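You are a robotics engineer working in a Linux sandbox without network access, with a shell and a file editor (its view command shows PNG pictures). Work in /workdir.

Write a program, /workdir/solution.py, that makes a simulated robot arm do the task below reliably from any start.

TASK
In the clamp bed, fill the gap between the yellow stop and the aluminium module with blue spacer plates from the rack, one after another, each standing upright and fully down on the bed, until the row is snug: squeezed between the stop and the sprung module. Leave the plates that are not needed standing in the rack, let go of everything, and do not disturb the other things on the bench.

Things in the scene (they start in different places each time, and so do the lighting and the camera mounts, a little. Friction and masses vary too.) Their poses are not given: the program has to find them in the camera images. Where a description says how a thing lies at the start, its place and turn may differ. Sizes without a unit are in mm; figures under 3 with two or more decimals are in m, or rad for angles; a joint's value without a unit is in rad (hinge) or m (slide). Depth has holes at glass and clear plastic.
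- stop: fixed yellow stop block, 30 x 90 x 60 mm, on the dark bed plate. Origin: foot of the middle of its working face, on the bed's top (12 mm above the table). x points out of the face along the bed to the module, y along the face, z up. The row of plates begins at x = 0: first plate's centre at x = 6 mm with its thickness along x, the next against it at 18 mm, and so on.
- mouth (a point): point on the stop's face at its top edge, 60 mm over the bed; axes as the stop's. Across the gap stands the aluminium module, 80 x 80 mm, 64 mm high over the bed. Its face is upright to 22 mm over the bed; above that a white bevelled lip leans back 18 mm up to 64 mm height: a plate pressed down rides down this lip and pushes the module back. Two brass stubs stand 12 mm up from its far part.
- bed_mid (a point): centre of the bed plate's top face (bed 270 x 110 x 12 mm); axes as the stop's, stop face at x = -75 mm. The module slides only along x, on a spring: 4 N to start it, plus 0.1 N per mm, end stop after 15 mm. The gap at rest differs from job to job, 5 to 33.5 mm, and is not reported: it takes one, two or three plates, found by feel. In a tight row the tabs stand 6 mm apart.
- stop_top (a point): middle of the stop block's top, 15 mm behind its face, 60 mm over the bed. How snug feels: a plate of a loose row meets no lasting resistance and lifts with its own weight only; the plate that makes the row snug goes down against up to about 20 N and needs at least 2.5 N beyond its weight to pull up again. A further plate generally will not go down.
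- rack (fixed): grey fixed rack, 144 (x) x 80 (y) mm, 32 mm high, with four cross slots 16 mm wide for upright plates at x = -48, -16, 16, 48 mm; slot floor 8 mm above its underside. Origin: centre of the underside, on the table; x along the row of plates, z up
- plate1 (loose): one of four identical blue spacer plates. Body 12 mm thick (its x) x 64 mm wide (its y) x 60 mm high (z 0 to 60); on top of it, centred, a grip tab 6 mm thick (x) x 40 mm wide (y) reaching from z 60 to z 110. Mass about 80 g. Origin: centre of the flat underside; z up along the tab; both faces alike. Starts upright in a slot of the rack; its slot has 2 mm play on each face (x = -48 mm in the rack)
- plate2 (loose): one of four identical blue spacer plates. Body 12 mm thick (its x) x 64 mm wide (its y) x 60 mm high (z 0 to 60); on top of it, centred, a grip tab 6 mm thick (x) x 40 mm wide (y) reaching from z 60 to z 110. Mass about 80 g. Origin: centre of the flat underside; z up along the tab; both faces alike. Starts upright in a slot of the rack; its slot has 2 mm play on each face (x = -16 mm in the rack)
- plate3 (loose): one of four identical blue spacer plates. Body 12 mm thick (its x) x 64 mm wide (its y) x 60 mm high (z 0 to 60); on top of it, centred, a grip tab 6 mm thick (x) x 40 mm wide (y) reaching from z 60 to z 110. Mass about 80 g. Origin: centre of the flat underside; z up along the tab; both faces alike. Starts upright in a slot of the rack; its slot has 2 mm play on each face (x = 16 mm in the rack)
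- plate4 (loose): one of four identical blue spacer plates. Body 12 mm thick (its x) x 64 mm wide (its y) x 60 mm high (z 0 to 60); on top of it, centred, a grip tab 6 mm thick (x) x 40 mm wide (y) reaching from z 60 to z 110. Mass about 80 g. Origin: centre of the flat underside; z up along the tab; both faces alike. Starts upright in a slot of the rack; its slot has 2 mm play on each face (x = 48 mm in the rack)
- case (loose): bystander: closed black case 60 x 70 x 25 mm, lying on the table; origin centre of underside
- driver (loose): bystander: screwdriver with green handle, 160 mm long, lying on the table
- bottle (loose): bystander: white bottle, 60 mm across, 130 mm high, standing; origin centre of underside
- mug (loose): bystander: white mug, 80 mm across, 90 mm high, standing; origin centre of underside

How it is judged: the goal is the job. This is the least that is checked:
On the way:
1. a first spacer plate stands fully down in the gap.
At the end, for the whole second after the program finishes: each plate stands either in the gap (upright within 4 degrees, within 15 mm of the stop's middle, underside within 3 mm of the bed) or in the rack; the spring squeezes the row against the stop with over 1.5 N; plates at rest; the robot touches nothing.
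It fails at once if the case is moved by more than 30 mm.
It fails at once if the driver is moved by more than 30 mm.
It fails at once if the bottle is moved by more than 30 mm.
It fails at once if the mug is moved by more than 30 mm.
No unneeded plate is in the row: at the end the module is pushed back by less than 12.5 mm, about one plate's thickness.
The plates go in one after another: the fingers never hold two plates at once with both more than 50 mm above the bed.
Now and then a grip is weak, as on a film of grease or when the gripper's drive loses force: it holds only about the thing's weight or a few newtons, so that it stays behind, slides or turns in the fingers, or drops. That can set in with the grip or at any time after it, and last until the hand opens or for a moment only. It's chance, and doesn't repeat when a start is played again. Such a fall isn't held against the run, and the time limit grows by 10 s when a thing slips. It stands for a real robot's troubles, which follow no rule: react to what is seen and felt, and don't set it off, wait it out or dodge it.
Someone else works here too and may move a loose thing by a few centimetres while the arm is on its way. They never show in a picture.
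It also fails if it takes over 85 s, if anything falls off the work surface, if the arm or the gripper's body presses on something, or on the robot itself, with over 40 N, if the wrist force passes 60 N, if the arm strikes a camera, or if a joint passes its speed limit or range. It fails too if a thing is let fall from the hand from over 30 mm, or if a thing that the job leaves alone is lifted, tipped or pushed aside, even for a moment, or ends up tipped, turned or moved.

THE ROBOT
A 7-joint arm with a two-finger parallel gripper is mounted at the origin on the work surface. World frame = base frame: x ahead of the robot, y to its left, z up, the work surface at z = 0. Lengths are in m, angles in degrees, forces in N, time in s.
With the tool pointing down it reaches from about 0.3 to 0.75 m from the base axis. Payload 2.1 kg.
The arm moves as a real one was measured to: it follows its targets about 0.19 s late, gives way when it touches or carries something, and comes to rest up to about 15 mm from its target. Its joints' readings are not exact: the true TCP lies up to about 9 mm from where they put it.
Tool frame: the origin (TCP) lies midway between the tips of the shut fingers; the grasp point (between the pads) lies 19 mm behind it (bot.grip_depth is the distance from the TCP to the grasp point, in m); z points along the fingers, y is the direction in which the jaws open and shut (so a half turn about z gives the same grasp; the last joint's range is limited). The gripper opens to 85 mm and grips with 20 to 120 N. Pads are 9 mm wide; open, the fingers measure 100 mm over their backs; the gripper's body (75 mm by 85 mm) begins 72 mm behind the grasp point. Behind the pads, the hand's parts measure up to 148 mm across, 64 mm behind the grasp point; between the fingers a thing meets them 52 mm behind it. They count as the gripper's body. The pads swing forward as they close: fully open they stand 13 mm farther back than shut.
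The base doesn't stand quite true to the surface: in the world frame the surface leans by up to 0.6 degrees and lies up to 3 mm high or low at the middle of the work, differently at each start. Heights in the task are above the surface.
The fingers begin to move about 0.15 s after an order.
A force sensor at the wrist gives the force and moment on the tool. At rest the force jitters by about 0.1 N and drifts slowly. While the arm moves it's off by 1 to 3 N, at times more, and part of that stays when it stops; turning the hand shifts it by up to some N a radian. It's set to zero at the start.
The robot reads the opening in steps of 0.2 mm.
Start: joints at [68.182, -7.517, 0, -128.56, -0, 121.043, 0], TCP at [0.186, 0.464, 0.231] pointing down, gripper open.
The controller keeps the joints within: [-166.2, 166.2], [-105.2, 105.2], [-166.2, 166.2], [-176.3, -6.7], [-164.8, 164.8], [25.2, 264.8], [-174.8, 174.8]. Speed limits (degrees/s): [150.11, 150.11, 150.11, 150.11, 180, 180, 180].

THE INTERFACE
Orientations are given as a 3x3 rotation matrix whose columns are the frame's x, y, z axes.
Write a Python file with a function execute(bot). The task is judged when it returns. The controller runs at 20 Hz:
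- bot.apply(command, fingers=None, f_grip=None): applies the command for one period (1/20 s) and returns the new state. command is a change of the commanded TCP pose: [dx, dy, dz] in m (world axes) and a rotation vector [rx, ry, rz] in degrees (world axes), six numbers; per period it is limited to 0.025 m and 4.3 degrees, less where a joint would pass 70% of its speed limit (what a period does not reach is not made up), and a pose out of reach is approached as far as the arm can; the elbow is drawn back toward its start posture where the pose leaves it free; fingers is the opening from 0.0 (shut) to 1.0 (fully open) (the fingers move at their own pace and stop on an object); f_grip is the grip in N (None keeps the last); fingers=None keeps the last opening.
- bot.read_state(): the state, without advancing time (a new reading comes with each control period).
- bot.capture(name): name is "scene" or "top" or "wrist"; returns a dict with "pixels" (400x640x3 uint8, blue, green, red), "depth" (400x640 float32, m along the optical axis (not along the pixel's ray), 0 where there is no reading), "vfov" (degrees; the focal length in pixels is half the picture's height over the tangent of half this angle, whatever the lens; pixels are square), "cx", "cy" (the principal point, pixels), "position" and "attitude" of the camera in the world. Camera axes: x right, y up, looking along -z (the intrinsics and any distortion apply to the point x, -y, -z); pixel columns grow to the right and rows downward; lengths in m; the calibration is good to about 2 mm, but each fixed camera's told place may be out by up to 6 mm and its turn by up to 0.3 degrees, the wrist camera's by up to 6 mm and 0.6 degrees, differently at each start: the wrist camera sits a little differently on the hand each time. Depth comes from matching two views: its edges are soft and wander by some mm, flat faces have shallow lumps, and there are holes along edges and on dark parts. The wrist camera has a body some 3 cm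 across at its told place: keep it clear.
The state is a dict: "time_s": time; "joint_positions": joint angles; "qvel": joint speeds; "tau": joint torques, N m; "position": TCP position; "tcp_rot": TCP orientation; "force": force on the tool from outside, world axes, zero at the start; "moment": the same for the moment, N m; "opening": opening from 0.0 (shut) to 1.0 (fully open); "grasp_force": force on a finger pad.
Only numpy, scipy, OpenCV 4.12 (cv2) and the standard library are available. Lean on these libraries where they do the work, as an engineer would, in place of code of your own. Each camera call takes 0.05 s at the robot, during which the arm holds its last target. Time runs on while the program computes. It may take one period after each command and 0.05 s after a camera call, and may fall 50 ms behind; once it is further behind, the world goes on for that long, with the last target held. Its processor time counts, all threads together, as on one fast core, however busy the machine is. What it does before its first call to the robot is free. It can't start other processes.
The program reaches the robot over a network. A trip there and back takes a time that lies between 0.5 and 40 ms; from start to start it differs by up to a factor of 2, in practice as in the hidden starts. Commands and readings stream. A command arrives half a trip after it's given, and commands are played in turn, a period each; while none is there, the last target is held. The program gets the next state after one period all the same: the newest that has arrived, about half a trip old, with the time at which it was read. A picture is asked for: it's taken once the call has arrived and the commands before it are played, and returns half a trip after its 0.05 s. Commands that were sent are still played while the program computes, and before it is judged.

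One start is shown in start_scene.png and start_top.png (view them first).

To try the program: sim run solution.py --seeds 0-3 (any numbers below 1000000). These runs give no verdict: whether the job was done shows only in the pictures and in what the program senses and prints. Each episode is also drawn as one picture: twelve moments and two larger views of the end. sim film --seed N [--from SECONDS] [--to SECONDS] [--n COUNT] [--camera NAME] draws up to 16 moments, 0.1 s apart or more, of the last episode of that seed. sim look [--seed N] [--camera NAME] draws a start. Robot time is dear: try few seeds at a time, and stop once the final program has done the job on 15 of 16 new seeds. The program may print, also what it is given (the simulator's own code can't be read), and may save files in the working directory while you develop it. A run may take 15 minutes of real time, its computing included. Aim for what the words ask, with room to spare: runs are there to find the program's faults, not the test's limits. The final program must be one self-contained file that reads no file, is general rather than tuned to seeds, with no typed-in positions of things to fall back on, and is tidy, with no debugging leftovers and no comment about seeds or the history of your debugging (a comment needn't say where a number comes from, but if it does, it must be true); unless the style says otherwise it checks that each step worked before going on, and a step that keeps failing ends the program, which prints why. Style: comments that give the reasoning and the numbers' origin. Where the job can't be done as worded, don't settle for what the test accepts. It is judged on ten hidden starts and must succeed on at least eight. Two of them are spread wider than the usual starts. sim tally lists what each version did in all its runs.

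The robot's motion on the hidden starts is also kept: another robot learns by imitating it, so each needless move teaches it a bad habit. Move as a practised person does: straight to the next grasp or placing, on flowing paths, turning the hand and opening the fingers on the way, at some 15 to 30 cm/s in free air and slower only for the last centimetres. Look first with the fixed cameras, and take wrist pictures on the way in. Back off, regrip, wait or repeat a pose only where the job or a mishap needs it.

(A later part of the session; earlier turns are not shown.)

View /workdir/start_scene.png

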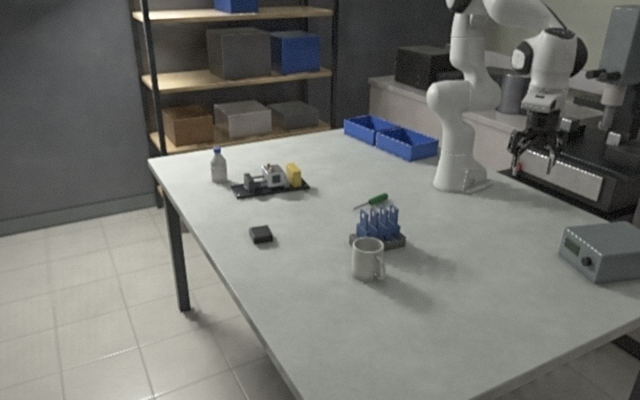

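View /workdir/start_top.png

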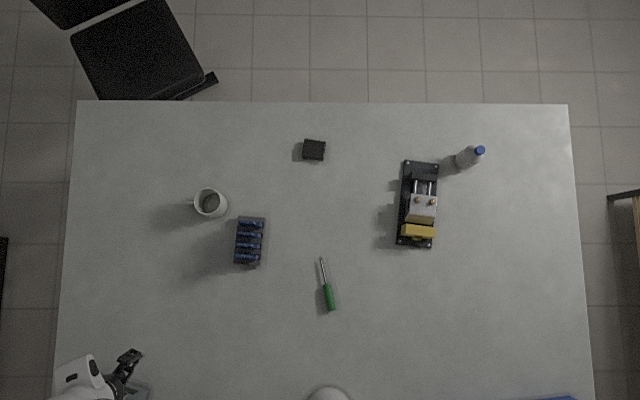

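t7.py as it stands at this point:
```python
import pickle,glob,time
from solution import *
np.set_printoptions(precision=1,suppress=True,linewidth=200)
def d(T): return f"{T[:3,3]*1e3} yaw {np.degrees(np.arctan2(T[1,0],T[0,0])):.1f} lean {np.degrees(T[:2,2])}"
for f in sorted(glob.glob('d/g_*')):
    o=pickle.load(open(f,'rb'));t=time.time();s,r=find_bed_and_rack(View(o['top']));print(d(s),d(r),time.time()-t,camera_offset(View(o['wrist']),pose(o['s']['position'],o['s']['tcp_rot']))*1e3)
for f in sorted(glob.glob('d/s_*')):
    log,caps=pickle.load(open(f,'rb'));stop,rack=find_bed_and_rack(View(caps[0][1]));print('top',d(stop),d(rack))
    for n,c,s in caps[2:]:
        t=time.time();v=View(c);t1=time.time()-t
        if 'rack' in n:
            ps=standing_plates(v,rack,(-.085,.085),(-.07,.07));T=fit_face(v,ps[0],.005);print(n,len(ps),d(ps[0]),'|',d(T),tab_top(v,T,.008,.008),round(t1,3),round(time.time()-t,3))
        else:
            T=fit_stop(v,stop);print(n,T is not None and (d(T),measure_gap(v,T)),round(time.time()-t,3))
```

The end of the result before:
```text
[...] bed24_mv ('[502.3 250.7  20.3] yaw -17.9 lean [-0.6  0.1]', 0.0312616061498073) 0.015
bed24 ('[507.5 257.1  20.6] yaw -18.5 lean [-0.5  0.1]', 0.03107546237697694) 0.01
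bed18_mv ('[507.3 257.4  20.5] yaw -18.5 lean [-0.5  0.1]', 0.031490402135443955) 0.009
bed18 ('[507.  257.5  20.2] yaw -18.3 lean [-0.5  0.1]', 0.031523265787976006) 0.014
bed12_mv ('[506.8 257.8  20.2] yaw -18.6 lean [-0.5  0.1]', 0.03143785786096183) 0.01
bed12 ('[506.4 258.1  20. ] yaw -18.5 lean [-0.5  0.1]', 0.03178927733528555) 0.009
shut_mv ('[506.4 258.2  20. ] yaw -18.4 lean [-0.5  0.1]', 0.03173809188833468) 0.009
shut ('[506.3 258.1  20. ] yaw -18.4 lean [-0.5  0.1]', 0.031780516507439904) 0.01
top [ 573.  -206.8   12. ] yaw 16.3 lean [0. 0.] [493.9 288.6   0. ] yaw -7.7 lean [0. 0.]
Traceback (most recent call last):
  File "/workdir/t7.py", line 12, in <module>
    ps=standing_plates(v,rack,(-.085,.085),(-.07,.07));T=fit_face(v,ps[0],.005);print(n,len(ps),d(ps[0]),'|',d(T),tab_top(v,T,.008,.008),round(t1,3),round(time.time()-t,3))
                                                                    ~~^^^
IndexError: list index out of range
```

```bash
cd /workdir; sed -i "s/if 'rack' in n:/if n=='rack21_mv': continue\n        if 'rack' in n:/" t7.py; OMP_NUM_THREADS=1 python3 t7.py | tail -14
cat > mk.py <<'E'
# builds dev.py: solution.py plus a recorder (and an optional harness)
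import sys
s=open('solution.py').read()
s+='''
_execute=execute
def execute(bot):
    import pickle,time
    class Rec:
        def __init__(r): r.log=[];r.caps=[];r.last=None
        def read_state(r): r.last=bot.read_state();return r.last
        def apply(r,c,fingers=None,f_grip=None):
            fingers,f_grip=harness(r,fingers,f_grip)
            r.last=bot.apply(c,fingers,f_grip);r.log.append((np.array(c),fingers,r.last));return r.last
        def capture(r,n):
            c=bot.capture(n);r.caps.append((n,c,r.last));return c
    r=Rec()
    try: _execute(r)
    finally:
        name='/workdir/d/r_%d.pkl'%(time.time()*1000%1e9);pickle.dump((r.log,r.caps),open(name,'wb'));print(name)
'''
s+=open(sys.argv[1]).read() if len(sys.argv)>1 else 'def harness(r,f,g): return f,g\n'
open('dev.py','w').write(s)
E
python3 mk.py; sim run dev.py --seeds 0
```

```text
top [ 573.  -206.8   12. ] yaw 16.3 lean [0. 0.] [493.9 288.6   0. ] yaw -7.7 lean [0. 0.]
rack21 4 [459.4 275.   13.5] yaw -2.3 lean [-0.2  0. ] | [459.4 275.   13.5] yaw -2.0 lean [-0.3  0. ] -0.0005743131961840758 0.005 0.013
rack15_mv 4 [459.  275.5  13.2] yaw -4.7 lean [-0.2  0. ] | [458.8 275.5  13.2] yaw -1.5 lean [0.3 0. ] -0.00038740324872811593 0.005 0.014
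rack15 3 [458.9 275.   13.2] yaw -1.6 lean [-0.2  0. ] | [458.7 275.   13.2] yaw -3.4 lean [-0.  0.] -0.00031894000371260334 0.005 0.013
rack135_mv 3 [458.8 275.2  13.2] yaw -3.0 lean [-0.2  0.1] | [459.1 275.1  13.2] yaw -2.7 lean [-0.3  0.1] -0.0002959112587315321 0.005 0.015
rack135 3 [458.9 275.3  13.2] yaw -2.2 lean [-0.2  0. ] | [459.1 275.3  13.2] yaw -2.1 lean [-0.4  0.1] -0.00030676677256070983 0.006 0.016
bed24_mv ('[ 588.1 -224.1   18.4] yaw 18.6 lean [-0.2  0.5]', 0.006053363300852971) 0.012
bed24 ('[ 585.  -227.9   17.5] yaw 18.9 lean [-0.1  0.7]', 0.006768999226248823) 0.013
bed18_mv ('[ 584.8 -227.7   17.2] yaw 18.9 lean [-0.1  0.7]', 0.006683664629634552) 0.011
bed18 ('[ 584.5 -227.2   17.1] yaw 19.0 lean [-0.1  0.7]', 0.006525504904013552) 0.011
bed12_mv ('[ 584.2 -226.8   16.9] yaw 19.1 lean [-0.1  0.7]', 0.006190449741243199) 0.011
bed12 ('[ 583.9 -226.8   16.7] yaw 18.8 lean [-0.2  0.7]', 0.006468317284423155) 0.013
shut_mv ('[ 584.  -226.8   16.7] yaw 19.1 lean [-0.2  0.7]', 0.006391400714441768) 0.014
shut ('[ 584.  -226.8   16.6] yaw 18.9 lean [-0.1  0.7]', 0.006435462420349069) 0.015
seed 0: ran (34.1 s, 0.07 s of it while the program computed)
  peaks (forces smoothed over 0.04 s; joint_speed as a share of its limit): {'wrist_N': 30.99, 'joint_speed': 0.27}
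  printed:
      4.5 s: grasp off [ 0.2  1.3 -2. ] plate [-47.8  -8.5  12.6] lean 0.8644853091356549
      5.2 s: held [-1.3  0.  -1.8] [ 0.  -0.8  0.3]
      7.2 s: held [-1.2 -0.  -1.7] [-0.  -0.8 -0. ]
      7.2 s: stop [  6.3 -12.6   6.6] [-0.2 -0.5 -0.9] gap 0.03125960326091672 row []
      7.6 s: held [-1.1  0.  -1.7] [-0.  -0.7  0.5]
      7.6 s: stop [1.1 6.2 0.3] [ 0.   0.  -0.2] gap None row []
        [ 3.9 -1.6 72. ] [0. 0. 0.] 69.0 [ 0.1  0.6 -0. ]
        [ 5.4 -1.8 70.2] [0.1 0.1 0.6] 66.0 [ 0.1  0.5 -0.2]
        [ 6.4 -1.7 68.6] [ 0.1 -0.5  0.2] 63.0 [ 0.1  0.4 -0.3]
        [ 7.  -1.3 67.2] [0.2 0.3 0.1] 60.0 [ 0.1  0.3 -0.3]
        [ 7.2 -0.8 66. ] [ 0.1 -0.1  0. ] 56.99999999999999 [ 0.1  0.3 -0.4]
        [ 7.2 -0.2 65.2] [ 0.2  0.1 -0.4] 53.99999999999999 [ 0.   0.2 -0.4]
        [ 7.1  0.5 64.7] [-0.3 -0.3  0.5] 50.99999999999999 [ 0.   0.2 -0.3]
        [ 7.   1.1 64.2] [-0.1 -0.3  0.3] 47.999999999999986 [ 0.   0.1 -0.3]
        [ 6.9  1.8 63.7] [-0.3 -0.1  0. ] 44.999999999999986 [ 0.   0.1 -0.3]
        [ 6.8  2.4 62.8] [0.1 0.3 0.1] 41.99999999999998 [ 0.  -0.  -0.3]
        [ 6.6  2.7 61.3] [ 0.3  0.3 -0.2] 38.99999999999998 [ 0.  -0.1 -0.2]
        [ 6.3  2.8 59.3] [ 0.2  0.2 -0.4] 35.99999999999998 [ 0.  -0.1 -0.2]
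        [ 5.7  2.7 56.7] [ 0.4 -0.9 -0.4] 32.99999999999997 [ 0.  -0.1 -0.2]
        [ 4.9  2.5 53.8] [ 0.  -0.1 -0.3] 30.99999999999997 [ 0.  -0.1 -0.1]
        [ 4.   2.1 50.6] [0.7 0.3 0. ] 28.99999999999997 [-0.  -0.1 -0.1]
        [ 3.1  1.9 47.2] [ 0.8  0.4 -0.5] 26.999999999999968 [-0.  -0.1 -0.1]
        [ 2.1  1.6 43.9] [-0.3  0.1 -0.9] 24.999999999999968 [-0.  -0.  -0.1]
        [ 1.3  1.5 40.7] [-0.1 -0.5 -0.6] 22.999999999999964 [-0.  -0.  -0.1]
        [ 0.7  1.4 37.7] [-0.4 -0.5 -0.8] 20.999999999999964 [-0.1 -0.  -0.1]
        [ 0.2  1.3 34.8] [-0.1 -0.5  0.2] 18.99999999999996 [-0.1 -0.  -0.1]
        [-0.2  1.2 32.2] [-0.2 -0.2 -0. ] 16.99999999999996 [-0.1 -0.  -0.1]
        [-0.2  1.2 29.7] [-0.3 -0.5 -0.1] 14.99999999999996 [-0.1 -0.  -0.1]
        [-0.2  1.2 27.5] [ 0.3  0.3 -0. ] 12.99999999999996 [-0.1 -0.  -0.1]
        [-0.2  1.1 25.4] [ 0.3 -0.3 -0.5] 10.99999999999996 [-0.1 -0.  -0.1]
        [-0.1  1.1 23.5] [ 0.   0.2 -0.7] 8.99999999999996 [-0.1 -0.  -0.1]
        [-0.   1.  21.6] [ 0.4  0.1 -0.7] 6.999999999999959 [-0.1 -0.  -0.1]
        [ 0.   1.  19.7] [ 0.3  0.4 -0.5] 4.999999999999959 [-0.1 -0.1 -0.1]
        [ 0.1  1.  17.8] [-0.4 -0.1 -0.1] 2.999999999999959 [-0.1 -0.1 -0.1]
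        [ 0.1  1.  15.9] [-0.2  0.3  0.4] 1.7499999999999591 [-0.1 -0.1 -0.1]
        [ 0.1  1.  13.9] [-0.4 -0.  -0.2] 0.4999999999999588 [-0.1 -0.1 -0.1]
        [ 0.1  1.  12. ] [ 0.3  0.3 -1.1] -0.7500000000000414 [-0.1 -0.1 -0.1]
        [ 0.1  1.  10. ] [ 0.8  0.1 -0. ] -2.0000000000000417 [-0.1 -0.1 -0.1]
        [0.1 1.  8.1] [ 1.1 -0.2 -0.2] -3.2500000000000417 [-0.1 -0.1 -0.1]
        [0.1 1.  6.1] [ 0.4  0.2 -0.4] -4.500000000000042 [-0.1 -0.1 -0.1]
        [0.1 1.  4.3] [-0.1 -0.  -0.5] -5.750000000000043 [-0.1 -0.1 -0.1]
        [0.1 0.9 2.5] [-0.3  0.3 -0.4] -7.000000000000043 [-0.1 -0.1 -0.1]
        [0.2 0.9 0.9] [ 0.1  0.2 -0.1] -8.250000000000043 [-0.1 -0.1 -0.1]
        [ 0.4  0.9 -0.4] [-1.7 -2.8 11.9] -9.500000000000043 [-0.1 -0.1 -0.1]
      9.9 s: drag -0.2 top -0.00037375015644237897
      9.9 s: stop [-0.8  1.  -0.6] [-0.1  0.   0.1] gap None row []
     14.9 s: grasp off [3.3 0.2 0.9] plate [-15.9 -13.   12.9] lean 0.80380632164147
     15.7 s: held [-3.2  0.   1.2] [-0.  -1.3  0.2]
     17.6 s: held [-3.2  0.   1.3] [-0.  -1.6  0.1]
     17.6 s: stop [ 1.5 -7.9  0.1] [-0.  -0.  -0.9] gap 0.029865832926636388 row [array([6.7, 4.6, 0.4])]
     18.1 s: held [-3.2  0.   1.4] [ 0.  -1.6  0.3]
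     18.1 s: stop [0.8 6.6 0.4] [ 0.   0.1 -0.1] gap None row []
        [ 6.4 -3.8 80.1] [0. 0. 0.] 69.0 [-0.5  0.1 -0.1]
        [ 1.5 -2.  70.8] [-1.1  3.3 -1.1] 66.0 [-0.6  0.7  0. ]
        [-2.3 -0.2 62.7] [-0.8  1.2 -2. ] 63.0 [-0.6  1.2  0.1]
        [-2.2  1.8 59.5] [2.3 2.3 1.7] 60.0 [-0.6  1.2  0.2]
        [-1.   2.5 59.8] [ 0.1 -1.2  4. ] 56.99999999999999 [-0.5  1.   0.2]
        [-0.5  2.5 59.7] [ 0.5 -1.3  4. ] 53.99999999999999 [-0.5  0.9  0.1]
        [ 0.1  2.5 59.7] [ 0.2 -1.2  3.4] 50.99999999999999 [-0.5  0.9  0.1]
        [ 0.7  2.6 59.6] [ 0.3 -1.3  5.4] 47.999999999999986 [-0.6  0.8  0.1]
        [ 1.4  2.6 59.4] [ 0.6 -1.4  6.2] 44.999999999999986 [-0.5  0.7  0.1]
        [ 2.1  2.7 59.1] [ 0.9 -0.3  1.8] 41.99999999999998 [-0.5  0.6  0. ]
        [ 2.1  2.5 57.3] [ 0.1 -0.7  0.9] 38.99999999999998 [-0.5  0.5  0. ]
        [ 1.4  2.2 53.6] [ 0.7 -1.   0.2] 35.99999999999998 [-0.5  0.6  0.1]
        [ 0.2  1.9 48.9] [ 0.8 -0.7 -0.7] 32.99999999999997 [-0.5  0.7  0.1]
        [-1.   1.7 43.9] [ 0.8 -0.5 -0.5] 30.99999999999997 [-0.5  0.9  0.2]
        [-2.1  1.7 38.9] [ 1.4 -1.  -0.4] 28.99999999999997 [-0.5  0.9  0.2]
        [-2.1  2.3 34.8] [ 2.2 -0.6  0.6] 26.999999999999968 [-0.4  0.9  0.2]
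        [-2.1  2.5 31.1] [ 2.4 -0.7  0. ] 24.999999999999968 [-0.4  0.9  0.2]
        [-2.1  2.6 27.9] [ 2.2 -0.  -0.1] 22.999999999999964 [-0.4  0.9  0.2]
        [-2.2  2.7 25.1] [ 1.8 -0.1 -0.5] 20.999999999999964 [-0.3  0.8  0.2]
        [-2.2  2.8 22.5] [ 1.7 -0.7  0.4] 18.99999999999996 [-0.3  0.8  0.2]
        [-2.2  2.9 20.3] [ 2.3 -0.6  0.5] 16.99999999999996 [-0.3  0.8  0.2]
        [-2.2  3.  18.1] [ 1.9 -0.9  0.7] 14.99999999999996 [-0.3  0.8  0.2]
        [-2.2  3.  16.2] [ 1.9 -1.3 -0.1] 12.99999999999996 [-0.3  0.8  0.2]
        [-2.2  3.  14.3] [ 2.1 -0.8  0.5] 10.99999999999996 [-0.3  0.8  0.2]
        [-2.2  3.  12.4] [ 2.4 -0.9  0.7] 8.99999999999996 [-0.3  0.7  0.2]
        [-2.3  3.  10.5] [ 2.  -0.3 -0.1] 6.999999999999959 [-0.3  0.7  0.2]
        [-2.3  3.   8.6] [ 2.4 -0.3 -0.3] 4.999999999999959 [-0.3  0.7  0.2]
        [-2.3  3.   6.7] [ 2.3 -0.6  0.5] 2.999999999999959 [-0.3  0.7  0.2]
        [-2.3  3.   4.7] [ 2.2 -0.8  0.5] 1.7499999999999591 [-0.3  0.7  0.2]
        [-2.3  2.9  2.7] [ 1.6 -0.7  0.6] 0.4999999999999588 [-0.3  0.7  0.3]
        [-2.3  2.9  0.7] [ 2.2 -0.8  0.5] -0.7500000000000414 [-0.4  0.7  0.3]
        [-1.9  2.9 -0.3] [ 0.7 -0.5  4.3] -2.0000000000000417 [-0.4  0.7  0.2]
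        [-1.7  2.9 -0.3] [-0.1 -2.3  7.7] -3.2500000000000417 [-0.4  0.6  0.2]
     20.4 s: drag 0.5 top -0.0001261575793230496
     20.4 s: stop [-2.5  0.7 -0.6] [-0.1 -0.   1.1] gap 0.03140779142155255 row []
     25.5 s: grasp off [ 3.7 -0.3 -0.9] plate [ 15.  -13.3  12.9] lean 0.11440402847272528
     26.3 s: held [-1.7  0.   1.3] [-0.  -0.7  1.7]
     28.1 s: held [-1.6  0.   1.4] [-0.  -0.7  1.8]
     28.1 s: stop [ 0.2 -8.  -0.2] [-0.  -0.1 -0.1] gap 0.0316185115442529 row [array([ 5.8, 12.6,  0.2]), array([18.6,  7.4,  0.2])]
     28.6 s: held [-1.7  0.   1.1] [-0.  -1.1  1.9]
     28.6 s: stop [0.6 7.  0.3] [0.1 0.1 0.1] gap 0.03196703390101602 row []
        [ 6.1  3.8 79.7] [0. 0. 0.] 69.0 [-0.5 -0.3  0.4]
        [-4.7  5.2 69.3] [ 0.2  0.  -2.8] 66.0 [-0.4  0.9  0.5]
        [-14.    6.   59.6] [-1.   1.1 -3.3] 63.0 [-0.5  2.1  0.6]
        [-19.2   6.9  54.9] [-1.8 -1.1 12.2] 60.0 [-0.6  2.7  0.6]
        [-21.1   8.   54.1] [-0.3 -0.5 -0.8] 56.99999999999999 [-0.5  2.8  0.6]
        [-22.1   7.9  52.9] [-0.3 -0.5 -0.9] 53.99999999999999 [-0.5  3.   0.5]
        [-22.    7.   51.6] [-0.5 -0.8 -0.4] 50.99999999999999 [-0.5  3.1  0.4]
        [-21.9   6.1  50.3] [-2.3 -0.8  1.6] 47.999999999999986 [-0.5  3.2  0.2]
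        [-22.5   5.7  49.2] [-1.7 -0.7  0.7] 44.999999999999986 [-0.4  3.4  0. ]
        [-23.2   5.5  47.9] [-1.8 -0.3  1.1] 41.99999999999998 [-0.4  3.5 -0.1]
        [-23.8   5.3  46.4] [-2.1 -0.7  1.1] 38.99999999999998 [-0.4  3.6 -0.1]
        [-24.7   5.3  44.4] [-2.  -0.5  1.3] 35.99999999999998 [-0.4  3.7 -0.1]
        [-25.    5.7  43. ] [-2.8 -3.2 11.2] 32.99999999999997 [-0.4  3.6 -0. ]
        [-25.    5.8  43.1] [-3.1 -3.2 10.9] 30.99999999999997 [-0.4  3.6 -0. ]
        [-24.9   5.8  43. ] [-3.6 -3.8 12.9] 28.99999999999997 [-0.4  3.6 -0. ]
        [-24.8   5.9  42.9] [-3.7 -3.9 14.2] 26.999999999999968 [-0.4  3.5 -0. ]
        [-24.8   6.3  42.8] [-4.2 -4.3 16. ] 24.999999999999968 [-0.4  3.5 -0. ]
        [-24.6   6.7  42.7] [-4.5 -4.5 17.6] 22.999999999999964 [-0.3  3.4 -0. ]
        [-24.5   7.2  42.5] [-4.9 -4.3 18.9] 20.999999999999964 [-0.3  3.3 -0. ]
        [-24.4   7.8  42.5] [-4.9 -4.3 20.2] 18.99999999999996 [-0.2  3.1 -0. ]
        [-24.2   8.3  42.4] [-4.7 -4.6 21. ] 16.99999999999996 [-0.2  3.  -0. ]
        [-24.    8.9  42.3] [-5.1 -4.8 22.1] 14.99999999999996 [-0.1  2.9 -0. ]
        [-23.6   9.5  42.2] [-5.  -5.3 23.7] 12.99999999999996 [-0.1  2.8 -0. ]
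        numpy/_core/fromnumeric.py:3860: RuntimeWarning: Mean of empty slice.
      return _methods._mean(a, axis=axis, dtype=dtype,
    numpy/_core/_methods.py:144: RuntimeWarning: invalid value encountered in scalar divide
      ret = ret.dtype.type(ret / rcount)
    [-23.2  10.1  42.1] [-5.1 -4.7 24.5] 10.99999999999996 [ 0.   2.7 -0. ]
        [-22.7  10.8  42.1] [-5.1 -4.8 24.7] 8.99999999999996 [ 0.1  2.5 -0.1]
        [-22.2  11.4  42. ] [-4.9 -4.9 25.7] 6.999999999999959 [ 0.1  2.4 -0.1]
        [-21.7  12.1  42. ] [-5.3 -4.7 26.8] 4.999999999999959 [ 0.2  2.3 -0.1]
        [-21.2  12.8  41.9] [-5.1 -4.6 27.5] 2.999999999999959 [ 0.3  2.1 -0.1]
        [-20.7  13.6  41.8] [-5.  -4.2 28. ] 1.7499999999999591 [ 0.4  2.  -0.2]
        [-20.1  14.3  41.8] [-5.4 -4.  28.5] 0.4999999999999588 [ 0.5  1.9 -0.2]
     31.3 s: drag nan top None
     31.3 s: stop [ 0.3  0.5 -0.4] [-0.1 -0.  -1. ] gap 0.03654864624895847 row []
     32.7 s: stop [ 0.3 -0.8  0.9] [ 0.  -0.1  1.1] gap 0.031815415209470586 row []
    /workdir/d/r_215653489.pkl
seed 0 drawn, picture: /workdir/pics/film_10_0.png
1 run
```

```bash
cd /workdir; cat > lg.py <<'E'
import pickle,sys,numpy as np
from scipy.spatial.transform import Rotation as Rot
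np.set_printoptions(precision=1,suppress=True,linewidth=200)
log,caps=pickle.load(open(sys.argv[1],'rb'));a,b=map(float,sys.argv[2:4]);k=int(sys.argv[4]) if len(sys.argv)>4 else 1
s0=caps[0][2];p=s0['position'].copy();R=s0['tcp_rot'].copy()
for i,(c,f,s) in enumerate(log):
    p=p+c[:3];R=Rot.from_rotvec(c[3:],degrees=True).as_matrix()@R
    if a<=s['time_s']<=b and i%k==0: print(f"{s['time_s']:.2f}",p*1e3,s['position']*1e3,Rot.from_matrix(s['tcp_rot']@R.T).as_rotvec(degrees=True),s['force'],f"{s['opening']*85:.1f} {s['grasp_force']:.0f}",s['joint_positions'].round() if len(sys.argv)>5 else '')
E
python3 lg.py d/r_215653489.pkl 22.5 29.5
```

View /workdir/pics/film_10_0.png

```text
22.53 [506.9 -81.2 187.9] [518.3 -36.2 185. ] [-1.2 -0.5 -4.6] [ 5.7 -5.4  0.3] 61.9 0 
22.58 [506.3 -94.6 187. ] [517.1 -49.8 184.9] [-1.2 -0.5 -4.6] [ 5.2 -5.6  0.5] 61.9 0 
22.63 [ 505.6 -107.9  185.9] [515.6 -63.3 184.9] [-1.2 -0.5 -4.6] [ 4.3 -6.9  0.7] 61.9 0 
22.68 [ 504.9 -121.3  184.4] [513.8 -76.6 184.8] [-1.2 -0.5 -4.6] [ 5.1 -6.5  1. ] 61.9 0 
22.73 [ 504.3 -134.5  182.5] [511.6 -89.9 184.8] [-1.2 -0.5 -4.6] [ 4.8 -5.5  2.2] 61.9 0 
22.78 [ 503.7 -147.5  180. ] [ 509.1 -102.9  184.6] [-1.1 -0.5 -4.5] [ 5.1 -6.  -0.8] 61.9 0 
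22.89 [ 503.1 -159.9  176.5] [ 502.5 -129.9  182.8] [-1.  -0.3 -3.5] [ 6.4 -4.4  0. ] 61.9 0 
22.94 [ 502.5 -170.9  171.9] [ 499.5 -140.5  181.4] [-0.9 -0.2 -3.6] [ 4.1 -4.9  0.7] 61.9 0 
22.99 [ 502.2 -180.   166.4] [ 497.1 -149.3  179.9] [-0.8 -0.  -3.6] [ 3.5 -4.5 -0.4] 61.9 0 
23.04 [ 502.  -186.5  160.2] [ 495.1 -157.1  178.1] [-0.7  0.1 -3.3] [ 4.5 -5.3  0.9] 61.9 0 
23.09 [ 502.1 -190.8  153.7] [ 493.8 -164.7  175.5] [-0.6  0.2 -2.8] [ 4.4 -4.6  0.6] 61.9 0 
23.14 [ 502.4 -192.9  147.2] [ 493.1 -172.1  172.1] [-0.6  0.2 -2.2] [ 4.7 -4.4  1.4] 61.9 0 
23.19 [ 502.9 -193.9  141. ] [ 492.7 -178.9  167.6] [-0.5  0.3 -1.7] [ 4.2 -5.3  0. ] 61.9 0 
23.24 [ 504.1 -195.   135.5] [ 492.5 -184.6  162.1] [-0.5  0.3 -1.5] [ 4.6 -5.5  0.8] 61.9 0 
23.29 [ 505.6 -196.2  130.8] [ 492.4 -189.1  155.9] [-0.5  0.5 -1.4] [ 5.2 -5.1  0.8] 61.9 0 
23.34 [ 507.3 -197.3  127.2] [ 492.6 -192.3  149.3] [-0.5  0.6 -1.4] [ 5.7 -4.9  0.4] 61.9 0 
23.46 [ 508.9 -198.1  124.7] [ 494.5 -195.9  134.6] [-0.5  0.8 -1.1] [ 5.3 -5.2 -0.3] 61.9 0 
23.51 [ 510.2 -198.5  123.4] [ 495.4 -196.4  129.7] [-0.5  1.  -1.1] [ 5.1 -3.5 -1. ] 61.9 0 
23.56 [ 511.4 -198.8  122.5] [ 496.6 -196.5  126. ] [-0.6  1.2 -1.2] [ 6.1 -4.3 -0.7] 61.9 0 
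23.61 [ 512.2 -199.2  121. ] [ 498.1 -196.5  123.4] [-0.6  1.3 -1.3] [ 5.9 -4.3 -0.8] 61.9 0 
23.66 [ 512.6 -199.5  118.4] [ 499.8 -196.6  121.6] [-0.6  1.3 -1.4] [ 4.8 -4.4 -0.8] 61.9 0 
23.71 [ 512.8 -199.8  114.4] [ 501.4 -196.7  120.5] [-0.6  1.3 -1.5] [ 4.8 -4.5  0.3] 61.9 0 
23.76 [ 512.8 -200.1  109.8] [ 502.9 -197.   119.6] [-0.6  1.3 -1.6] [ 5.5 -3.9  0.4] 61.9 0 
23.81 [ 512.6 -200.4  105. ] [ 504.1 -197.3  118.4] [-0.5  1.2 -1.6] [ 6.1 -4.1  0.3] 61.9 0 
23.86 [ 512.4 -200.6  100.1] [ 505.  -197.7  116.7] [-0.5  1.  -1.5] [ 5.7 -3.8  0.5] 61.9 0 
23.91 [ 512.1 -200.8   95.2] [ 505.9 -198.4  114.3] [-0.5  1.  -1.3] [ 5.8 -4.8  0.5] 61.9 0 
23.96 [ 511.8 -200.9   90. ] [ 506.7 -199.1  111.3] [-0.5  0.9 -1.2] [ 6.5 -4.3  0.6] 61.9 0 
24.01 [ 511.4 -201.    84.6] [ 507.4 -199.8  107.5] [-0.6  0.8 -1. ] [ 4.9 -4.   0.7] 61.9 0 
24.06 [ 510.9 -201.    79.3] [ 507.9 -200.4  103.1] [-0.6  0.8 -0.9] [ 5.  -3.8 -0.3] 61.9 0 
24.11 [ 510.3 -200.9   74.8] [ 508.1 -200.9   98.1] [-0.6  0.8 -0.8] [ 5.9 -3.3  0.5] 61.9 0 
24.16 [ 509.6 -200.7   71.4] [ 508.1 -201.3   92.7] [-0.6  0.8 -0.7] [ 5.2 -3.9  0.8] 61.9 0 
24.21 [ 509.  -200.5   69.2] [ 507.8 -201.4   87.1] [-0.6  0.8 -0.6] [ 5.4 -4.4  0.5] 61.9 0 
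24.26 [ 508.4 -200.2   68. ] [ 507.3 -201.4   81.6] [-0.5  0.9 -0.6] [ 6.5 -4.3 -0.1] 61.9 0 
24.31 [ 507.8 -200.    67.7] [ 506.7 -201.4   76.6] [-0.5  1.  -0.5] [ 5.7 -4.6 -0.3] 61.9 0 
24.36 [ 507.3 -199.7   67.9] [ 506.1 -201.3   72.3] [-0.5  1.1 -0.5] [ 4.5 -4.1 -0.3] 61.9 0 
24.41 [ 506.9 -199.5   68.6] [ 505.6 -201.1   69.1] [-0.5  1.2 -0.4] [ 5.1 -4.1 -0.5] 61.9 0 
24.46 [ 506.6 -199.3   69.7] [ 505.2 -201.    67. ] [-0.5  1.2 -0.4] [ 4.8 -4.5 -0.5] 61.9 0 
24.51 [ 506.3 -199.1   70.9] [ 505.  -200.7   66. ] [-0.5  1.3 -0.4] [ 5.1 -4.6 -0.3] 61.9 0 
24.56 [ 506.1 -199.    72.3] [ 505.  -200.6   65.8] [-0.5  1.3 -0.4] [ 5.4 -4.1  0.5] 61.9 0 
24.61 [ 505.8 -198.8   73.6] [ 505.2 -200.6   65.9] [-0.4  1.3 -0.3] [ 5.5 -3.9  0.5] 61.9 0 
24.66 [ 505.5 -198.7   75. ] [ 505.4 -200.6   65.9] [-0.4  1.3 -0.3] [ 5.3 -3.8  0. ] 61.9 0 
24.71 [ 505.2 -198.6   76.4] [ 505.5 -200.6   66.1] [-0.3  1.3 -0.3] [ 5.  -4.2 -0.1] 61.9 0 
24.76 [ 504.9 -198.4   77.8] [ 505.7 -200.6   66.5] [-0.3  1.2 -0.3] [ 4.8 -4.1 -0.3] 61.9 0 
24.81 [ 504.5 -198.3   79.1] [ 506.1 -200.6   67.3] [-0.3  1.1 -0.3] [ 4.6 -3.9 -0. ] 61.9 0 
24.86 [ 504.1 -198.2   80.3] [ 506.7 -200.6   68.4] [-0.2  1.  -0.3] [ 5.8 -4.  -0.2] 61.9 0 
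24.91 [ 503.7 -198.    81.3] [ 507.3 -200.7   69.6] [-0.2  0.9 -0.2] [ 4.9 -3.8 -0.1] 61.9 0 
24.96 [ 503.1 -197.9   82.2] [ 508.  -200.8   71.1] [-0.2  0.7 -0.2] [ 5.2 -3.8 -0. ] 61.9 0 
25.01 [ 502.5 -197.7   83. ] [ 508.5 -200.8   72.5] [-0.2  0.5 -0.2] [ 5.  -4.7  0.2] 61.9 0 
25.06 [ 501.8 -197.6   83.5] [ 508.9 -200.7   73.8] [-0.1  0.3 -0.2] [ 5.7 -4.2  0.2] 61.9 0 
25.11 [ 501.  -197.4   83.9] [ 509.  -200.6   74.9] [-0.1  0.1 -0.2] [ 5.3 -4.2 -0.3] 61.9 0 
25.16 [ 500.3 -197.3   84.2] [ 509.  -200.4   75.9] [-0.1 -0.1 -0.2] [ 5.3 -4.7  0.5] 61.9 0 
25.21 [ 499.5 -197.2   84.3] [ 508.8 -200.1   76.7] [-0.  -0.3 -0.2] [ 5.6 -4.4  0.7] 61.9 0 
25.26 [ 498.8 -197.1   84.3] [ 508.4 -199.8   77.2] [ 0.  -0.5 -0.1] [ 5.5 -4.6  0.3] 61.9 0 
25.31 [ 498.1 -197.1   84.3] [ 508.  -199.4   77.6] [ 0.1 -0.6 -0.1] [ 5.4 -4.4  0.6] 61.9 0 
25.36 [ 497.5 -197.1   84.2] [ 507.5 -199.1   77.8] [ 0.2 -0.7 -0.1] [ 5.1 -4.2  0.3] 61.9 0 
25.41 [ 496.9 -197.1   84.1] [ 507.  -198.8   77.9] [ 0.3 -0.9 -0.1] [ 5.2 -3.7  0.2] 61.9 0 
25.46 [ 496.4 -197.2   84. ] [ 506.5 -198.5   77.8] [ 0.3 -1.  -0.1] [ 5.  -4.   0.1] 61.9 0 
25.51 [ 495.9 -197.3   83.8] [ 505.8 -198.3   77.7] [ 0.4 -1.   0. ] [ 5.6 -4.6  0.3] 61.9 0 
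25.56 [ 495.9 -197.3   83.8] [ 505.2 -198.2   77.6] [ 0.4 -0.9  0.1] [ 5.4 -4.  -0.1] 61.9 0 
25.61 [ 495.9 -197.3   83.8] [ 504.6 -198.3   77.4] [ 0.4 -0.8  0.2] [ 5.6 -4.4  0. ] 61.9 0 
25.66 [ 495.9 -197.3   83.8] [ 504.2 -198.3   77.2] [ 0.4 -0.7  0.2] [ 5.2 -3.9 -0.1] 57.3 0 
25.71 [ 495.9 -197.3   83.8] [ 503.9 -198.3   77.2] [ 0.3 -0.7  0.3] [ 5.  -4.2  0. ] 49.9 0 
25.76 [ 495.9 -197.3   83.8] [ 503.8 -198.4   77.1] [ 0.3 -0.7  0.3] [ 5.4 -4.   0.4] 42.4 0 
25.81 [ 495.9 -197.3   83.8] [ 504.2 -198.4   77.9] [ 0.3 -0.7  0.3] [ 5.6 -4.3  0.5] 38.0 70 
25.86 [ 495.9 -197.3   84. ] [ 504.1 -198.2   78.7] [ 0.3 -0.8  0.4] [ 5.4 -3.9  0.1] 38.0 70 
25.91 [ 495.9 -197.3   84.9] [ 503.9 -198.    78.8] [ 0.4 -0.7  0.4] [ 5.3 -4.1 -0.1] 38.0 70 
25.96 [ 495.9 -197.3   87.1] [ 503.5 -198.    78.5] [ 0.4 -0.7  0.4] [ 5.2 -4.3 -0.2] 38.0 70 
26.01 [ 495.9 -197.3   91.1] [ 503.1 -197.9   78.3] [ 0.4 -0.7  0.4] [ 5.  -4.3 -0.5] 38.0 70 
26.06 [ 495.9 -197.3   97.1] [ 502.8 -197.9   78.1] [ 0.4 -0.6  0.4] [ 5.2 -4.4 -0.3] 38.0 70 
26.11 [ 495.9 -197.3  104.9] [ 502.4 -197.8   78.4] [ 0.4 -0.5  0.4] [ 5.8 -4.5 -0.6] 38.0 70 
26.16 [ 495.9 -197.3  114. ] [ 501.9 -197.6   79.6] [ 0.4 -0.5  0.4] [ 6.2 -4.7 -2.5] 38.0 70 
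26.21 [ 495.9 -197.3  123.8] [ 501.8 -197.4   82.1] [ 0.5 -0.5  0.4] [ 6.  -4.5 -2.4] 38.0 70 
26.26 [ 495.9 -197.3  133.8] [ 501.7 -197.    86.4] [ 0.5 -0.5  0.4] [ 5.9 -4.2 -2. ] 38.0 70 
26.38 [ 495.9 -197.3  143.9] [ 501.9 -196.3  103.3] [ 0.6 -0.4  0.5] [ 6.1 -5.9 -0.3] 38.0 70 
26.43 [ 496.1 -197.2  154.1] [ 502.1 -196.3  111.8] [ 0.6 -0.5  0.6] [ 6.2 -4.9 -0.6] 38.0 70 
26.48 [ 496.4 -196.   164.4] [ 502.  -196.3  119.9] [ 0.7 -0.6  0.8] [ 5.5 -4.6 -0.4] 38.0 70 
26.52 [ 496.8 -193.3  174.3] [ 501.6 -196.2  128.1] [ 0.8 -0.7  1. ] [ 5.3 -3.2 -1.5] 38.0 70 
26.57 [ 497.4 -188.3  183.7] [ 501.3 -195.9  136.7] [ 0.9 -0.7  1.4] [ 5.4 -5.  -1. ] 38.0 70 
26.62 [ 498.2 -180.9  192.1] [ 501.2 -195.2  145.7] [ 0.9 -0.7  1.7] [ 4.2 -3.9 -0.2] 38.0 70 
26.68 [ 499.1 -171.3  199.3] [ 501.4 -193.6  155.2] [ 0.9 -0.6  2.1] [ 4.8 -3.7 -0.4] 38.0 70 
26.73 [ 500.2 -160.2  205.4] [ 502.  -190.6  164.8] [ 0.9 -0.6  2.5] [ 4.5 -6.  -0.2] 38.0 70 
26.77 [ 501.3 -148.2  210.3] [ 502.8 -185.8  174.1] [ 0.9 -0.6  2.8] [ 4.1 -6.1 -0.9] 38.0 70 
26.82 [ 502.5 -135.7  214.4] [ 503.9 -179.   182.9] [ 0.9 -0.6  3.1] [ 3.2 -6.1 -0.5] 38.0 70 
26.88 [ 503.8 -123.1  217.9] [ 505.1 -170.2  190.8] [ 0.9 -0.6  3.3] [ 4.1 -5.4  0.1] 38.0 70 
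26.93 [ 505.  -110.3  220.9] [ 506.5 -159.4  197.7] [ 0.9 -0.7  3.4] [ 4.9 -4.5  0.1] 38.0 70 
26.98 [506.2 -97.4 223.6] [ 508.  -147.1  203.5] [ 1.  -0.6  3.6] [ 4.3 -6.   0.7] 38.0 70 
27.02 [507.5 -84.4 226. ] [ 509.7 -133.8  208.4] [ 1.  -0.6  3.7] [ 5.7 -6.3 -0.1] 38.0 70 
27.07 [508.7 -71.4 228.1] [ 511.4 -119.9  212.5] [ 0.9 -0.6  3.9] [ 7.4 -5.1  0.2] 38.0 70 
27.12 [510.  -58.4 230. ] [ 513.  -105.9  215.9] [ 0.9 -0.5  4. ] [ 6.3 -4.3 -0.4] 38.0 70 
27.18 [511.3 -45.3 231.7] [514.4 -92.  218.6] [ 0.9 -0.5  4.1] [ 5.  -5.6  0.6] 38.0 70 
27.23 [512.5 -32.2 233.2] [515.6 -78.3 220.7] [ 0.8 -0.4  4.2] [ 5.8 -5.2 -0.1] 38.0 70 
27.27 [513.8 -19.1 234.4] [516.6 -64.9 222.5] [ 0.8 -0.4  4.2] [ 6.5 -5.4 -1.5] 38.0 70 
27.32 [515.   -6.  235.5] [517.4 -51.7 223.9] [ 0.7 -0.3  4.3] [ 6.6 -3.8 -1. ] 38.0 70 
27.38 [516.3   7.2 236.5] [518.  -38.8 225. ] [ 0.7 -0.3  4.3] [ 6.1 -4.6 -1.6] 38.0 70 
27.43 [517.6  20.3 237.2] [518.5 -25.9 225.8] [ 0.6 -0.3  4.3] [ 5.  -5.3 -0.4] 38.0 70 
27.48 [518.8  33.5 237.8] [518.8 -13.1 226.5] [ 0.6 -0.3  4.3] [ 5.  -4.5 -0.2] 38.0 70 
27.52 [520.1  46.7 238.3] [519.2  -0.2 227.2] [ 0.5 -0.2  4.3] [ 7.1 -5.  -0.3] 38.0 70 
27.57 [521.4  59.8 238.5] [519.5  12.6 228.1] [ 0.5 -0.3  4.3] [ 5.6 -4.8 -0.4] 38.0 70 
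27.62 [522.7  73.  238.6] [519.7  25.5 229.2] [ 0.4 -0.3  4.3] [ 5.7 -5.9  0.7] 38.0 70 
27.68 [523.9  86.2 238.5] [519.8  38.4 230.5] [ 0.4 -0.4  4.3] [ 5.  -5.5 -1.9] 38.0 70 
27.73 [525.2  99.4 238.2] [519.9  51.4 231.9] [ 0.4 -0.4  4.3] [ 5.1 -5.5 -1.2] 38.0 70 
27.77 [526.5 112.5 237.6] [520.   64.4 233.3] [ 0.4 -0.5  4.3] [ 5.7 -5.4  0.2] 38.0 70 
27.82 [527.7 125.7 236.9] [520.3  77.5 234.3] [ 0.4 -0.6  4.3] [ 6.1 -6.   0.3] 38.0 70 
27.88 [529.  138.8 235.8] [520.7  90.7 235. ] [ 0.5 -0.7  4.3] [ 5.2 -7.9 -0. ] 38.0 70 
27.93 [530.2 151.9 234.5] [521.1 104.  235.3] [ 0.6 -0.7  4.3] [ 6.4 -7.9 -0.6] 38.0 70 
27.98 [531.5 165.  232.8] [521.7 117.2 235.1] [ 0.7 -0.7  4.2] [ 6.3 -7.  -0.9] 38.0 70 
28.02 [532.8 177.9 230.6] [522.3 130.3 234.5] [ 0.7 -0.7  4.2] [ 6.8 -6.   0.5] 38.0 70 
28.07 [534.  190.7 227.7] [523.  143.1 233.5] [ 0.8 -0.7  4.2] [ 6.2 -6.9  1.2] 38.0 70 
28.12 [535.2 203.1 224. ] [523.6 155.8 232.2] [ 0.8 -0.6  4.1] [ 6.3 -5.8  0.1] 38.0 70 
28.23 [536.3 214.6 219.2] [524.8 182.4 227.8] [ 0.7 -0.4  3.1] [ 4.9 -5.7 -0.9] 38.0 70 
28.28 [537.1 224.6 213.3] [525.  193.  225.1] [ 0.7 -0.3  3.2] [ 4.9 -5.9 -0.4] 38.0 70 
28.33 [537.6 232.3 206.9] [525.2 201.8 222.3] [ 0.7 -0.1  3.2] [ 5.4 -5.5  0.1] 38.0 70 
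28.38 [537.8 237.6 200.5] [525.4 209.4 219.1] [0.6 0.1 2.9] [ 6.5 -6.9  0.3] 38.0 70 
28.43 [537.7 240.8 194.6] [525.5 216.5 215.3] [0.5 0.3 2.5] [ 4.4 -7.9  0.3] 38.0 70 
28.48 [537.  241.9 189.4] [525.9 223.2 210.8] [0.4 0.5 2.1] [ 4.8 -7.4 -0.6] 38.0 70 
28.53 [536.8 242.2 185. ] [526.3 229.4 205.4] [0.4 0.6 1.7] [ 5.3 -7.5 -0.1] 38.0 70 
28.58 [537.4 242.3 181.1] [526.4 234.6 199.4] [0.4 0.8 1.5] [ 6.9 -7.1 -1.2] 38.0 70 
28.63 [538.2 242.3 177.4] [526.4 238.5 193.3] [0.4 1.  1.4] [ -4.2 -18.8  67.2] 38.0 81 
28.74 [538.9 242.  173.9] [531.9 240.3 193.9] [0.4 0.4 1. ] [ 5.2 -8.7  7.7] 38.0 71 
28.79 [539.  241.7 170.2] [533.2 239.5 193.8] [0.4 0.3 0.9] [ 5.1 -9.7  9.5] 38.0 72 
28.84 [539.2 241.9 166.7] [534.7 238.8 193.6] [0.4 0.2 0.8] [  5.1 -10.3  10.8] 38.0 72 
28.89 [539.4 242.7 163.2] [536.6 237.9 193.4] [ 0.4 -0.   0.6] [  5.6 -10.4  12.8] 38.0 72 
28.94 [539.5 243.9 159.7] [538.8 237.  193.2] [ 0.4 -0.3  0.5] [  6.3 -10.3  14.5] 38.0 72 
28.99 [539.5 245.4 157.5] [541.1 236.2 192.8] [ 0.4 -0.6  0.4] [  7.1 -11.4  16. ] 38.0 72 
29.04 [539.3 246.8 155.2] [543.5 235.4 192.3] [ 0.4 -1.   0.3] [  7.2 -11.7  16.8] 38.0 72 
29.09 [538.7 248.  152.5] [545.8 234.8 191.8] [ 0.4 -1.4  0.2] [  8.1 -12.7  17.7] 38.0 72 
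29.14 [537.8 249.1 149.3] [547.8 234.3 191.2] [ 0.3 -1.9  0.2] [  8.8 -13.5  18.9] 38.0 72 
29.19 [536.5 250.1 145.4] [549.7 234.1 190.7] [ 0.2 -2.3  0.2] [  8.3 -14.   19. ] 38.0 72 
29.24 [535.  251.2 141.1] [551.2 234.  190.1] [ 0.1 -2.8  0.2] [  8.9 -14.5  19.9] 38.0 72 
29.29 [533.2 252.5 136.5] [552.8 234.3 189.3] [ 0.1 -3.4  0.2] [  9.7 -14.2  21.3] 38.0 72 
29.34 [531.3 253.7 132.8] [554.6 234.7 188.6] [ 0.1 -4.   0.2] [ 10.8 -14.8  24.1] 38.0 73 
29.39 [529.2 255.  132.8] [556.2 234.3 187.8] [-0.  -4.5  0.3] [ 11.1 -15.6  24.6] 38.0 73 
29.44 [526.8 256.2 132.8] [557.8 233.9 187. ] [-0.1 -5.1  0.3] [ 11.8 -16.2  27. ] 38.0 73 
29.49 [524.3 257.5 132.8] [558.6 233.6 186.4] [-0.2 -5.6  0.3] [ 11.6 -15.1  24.9] 38.0 73
```

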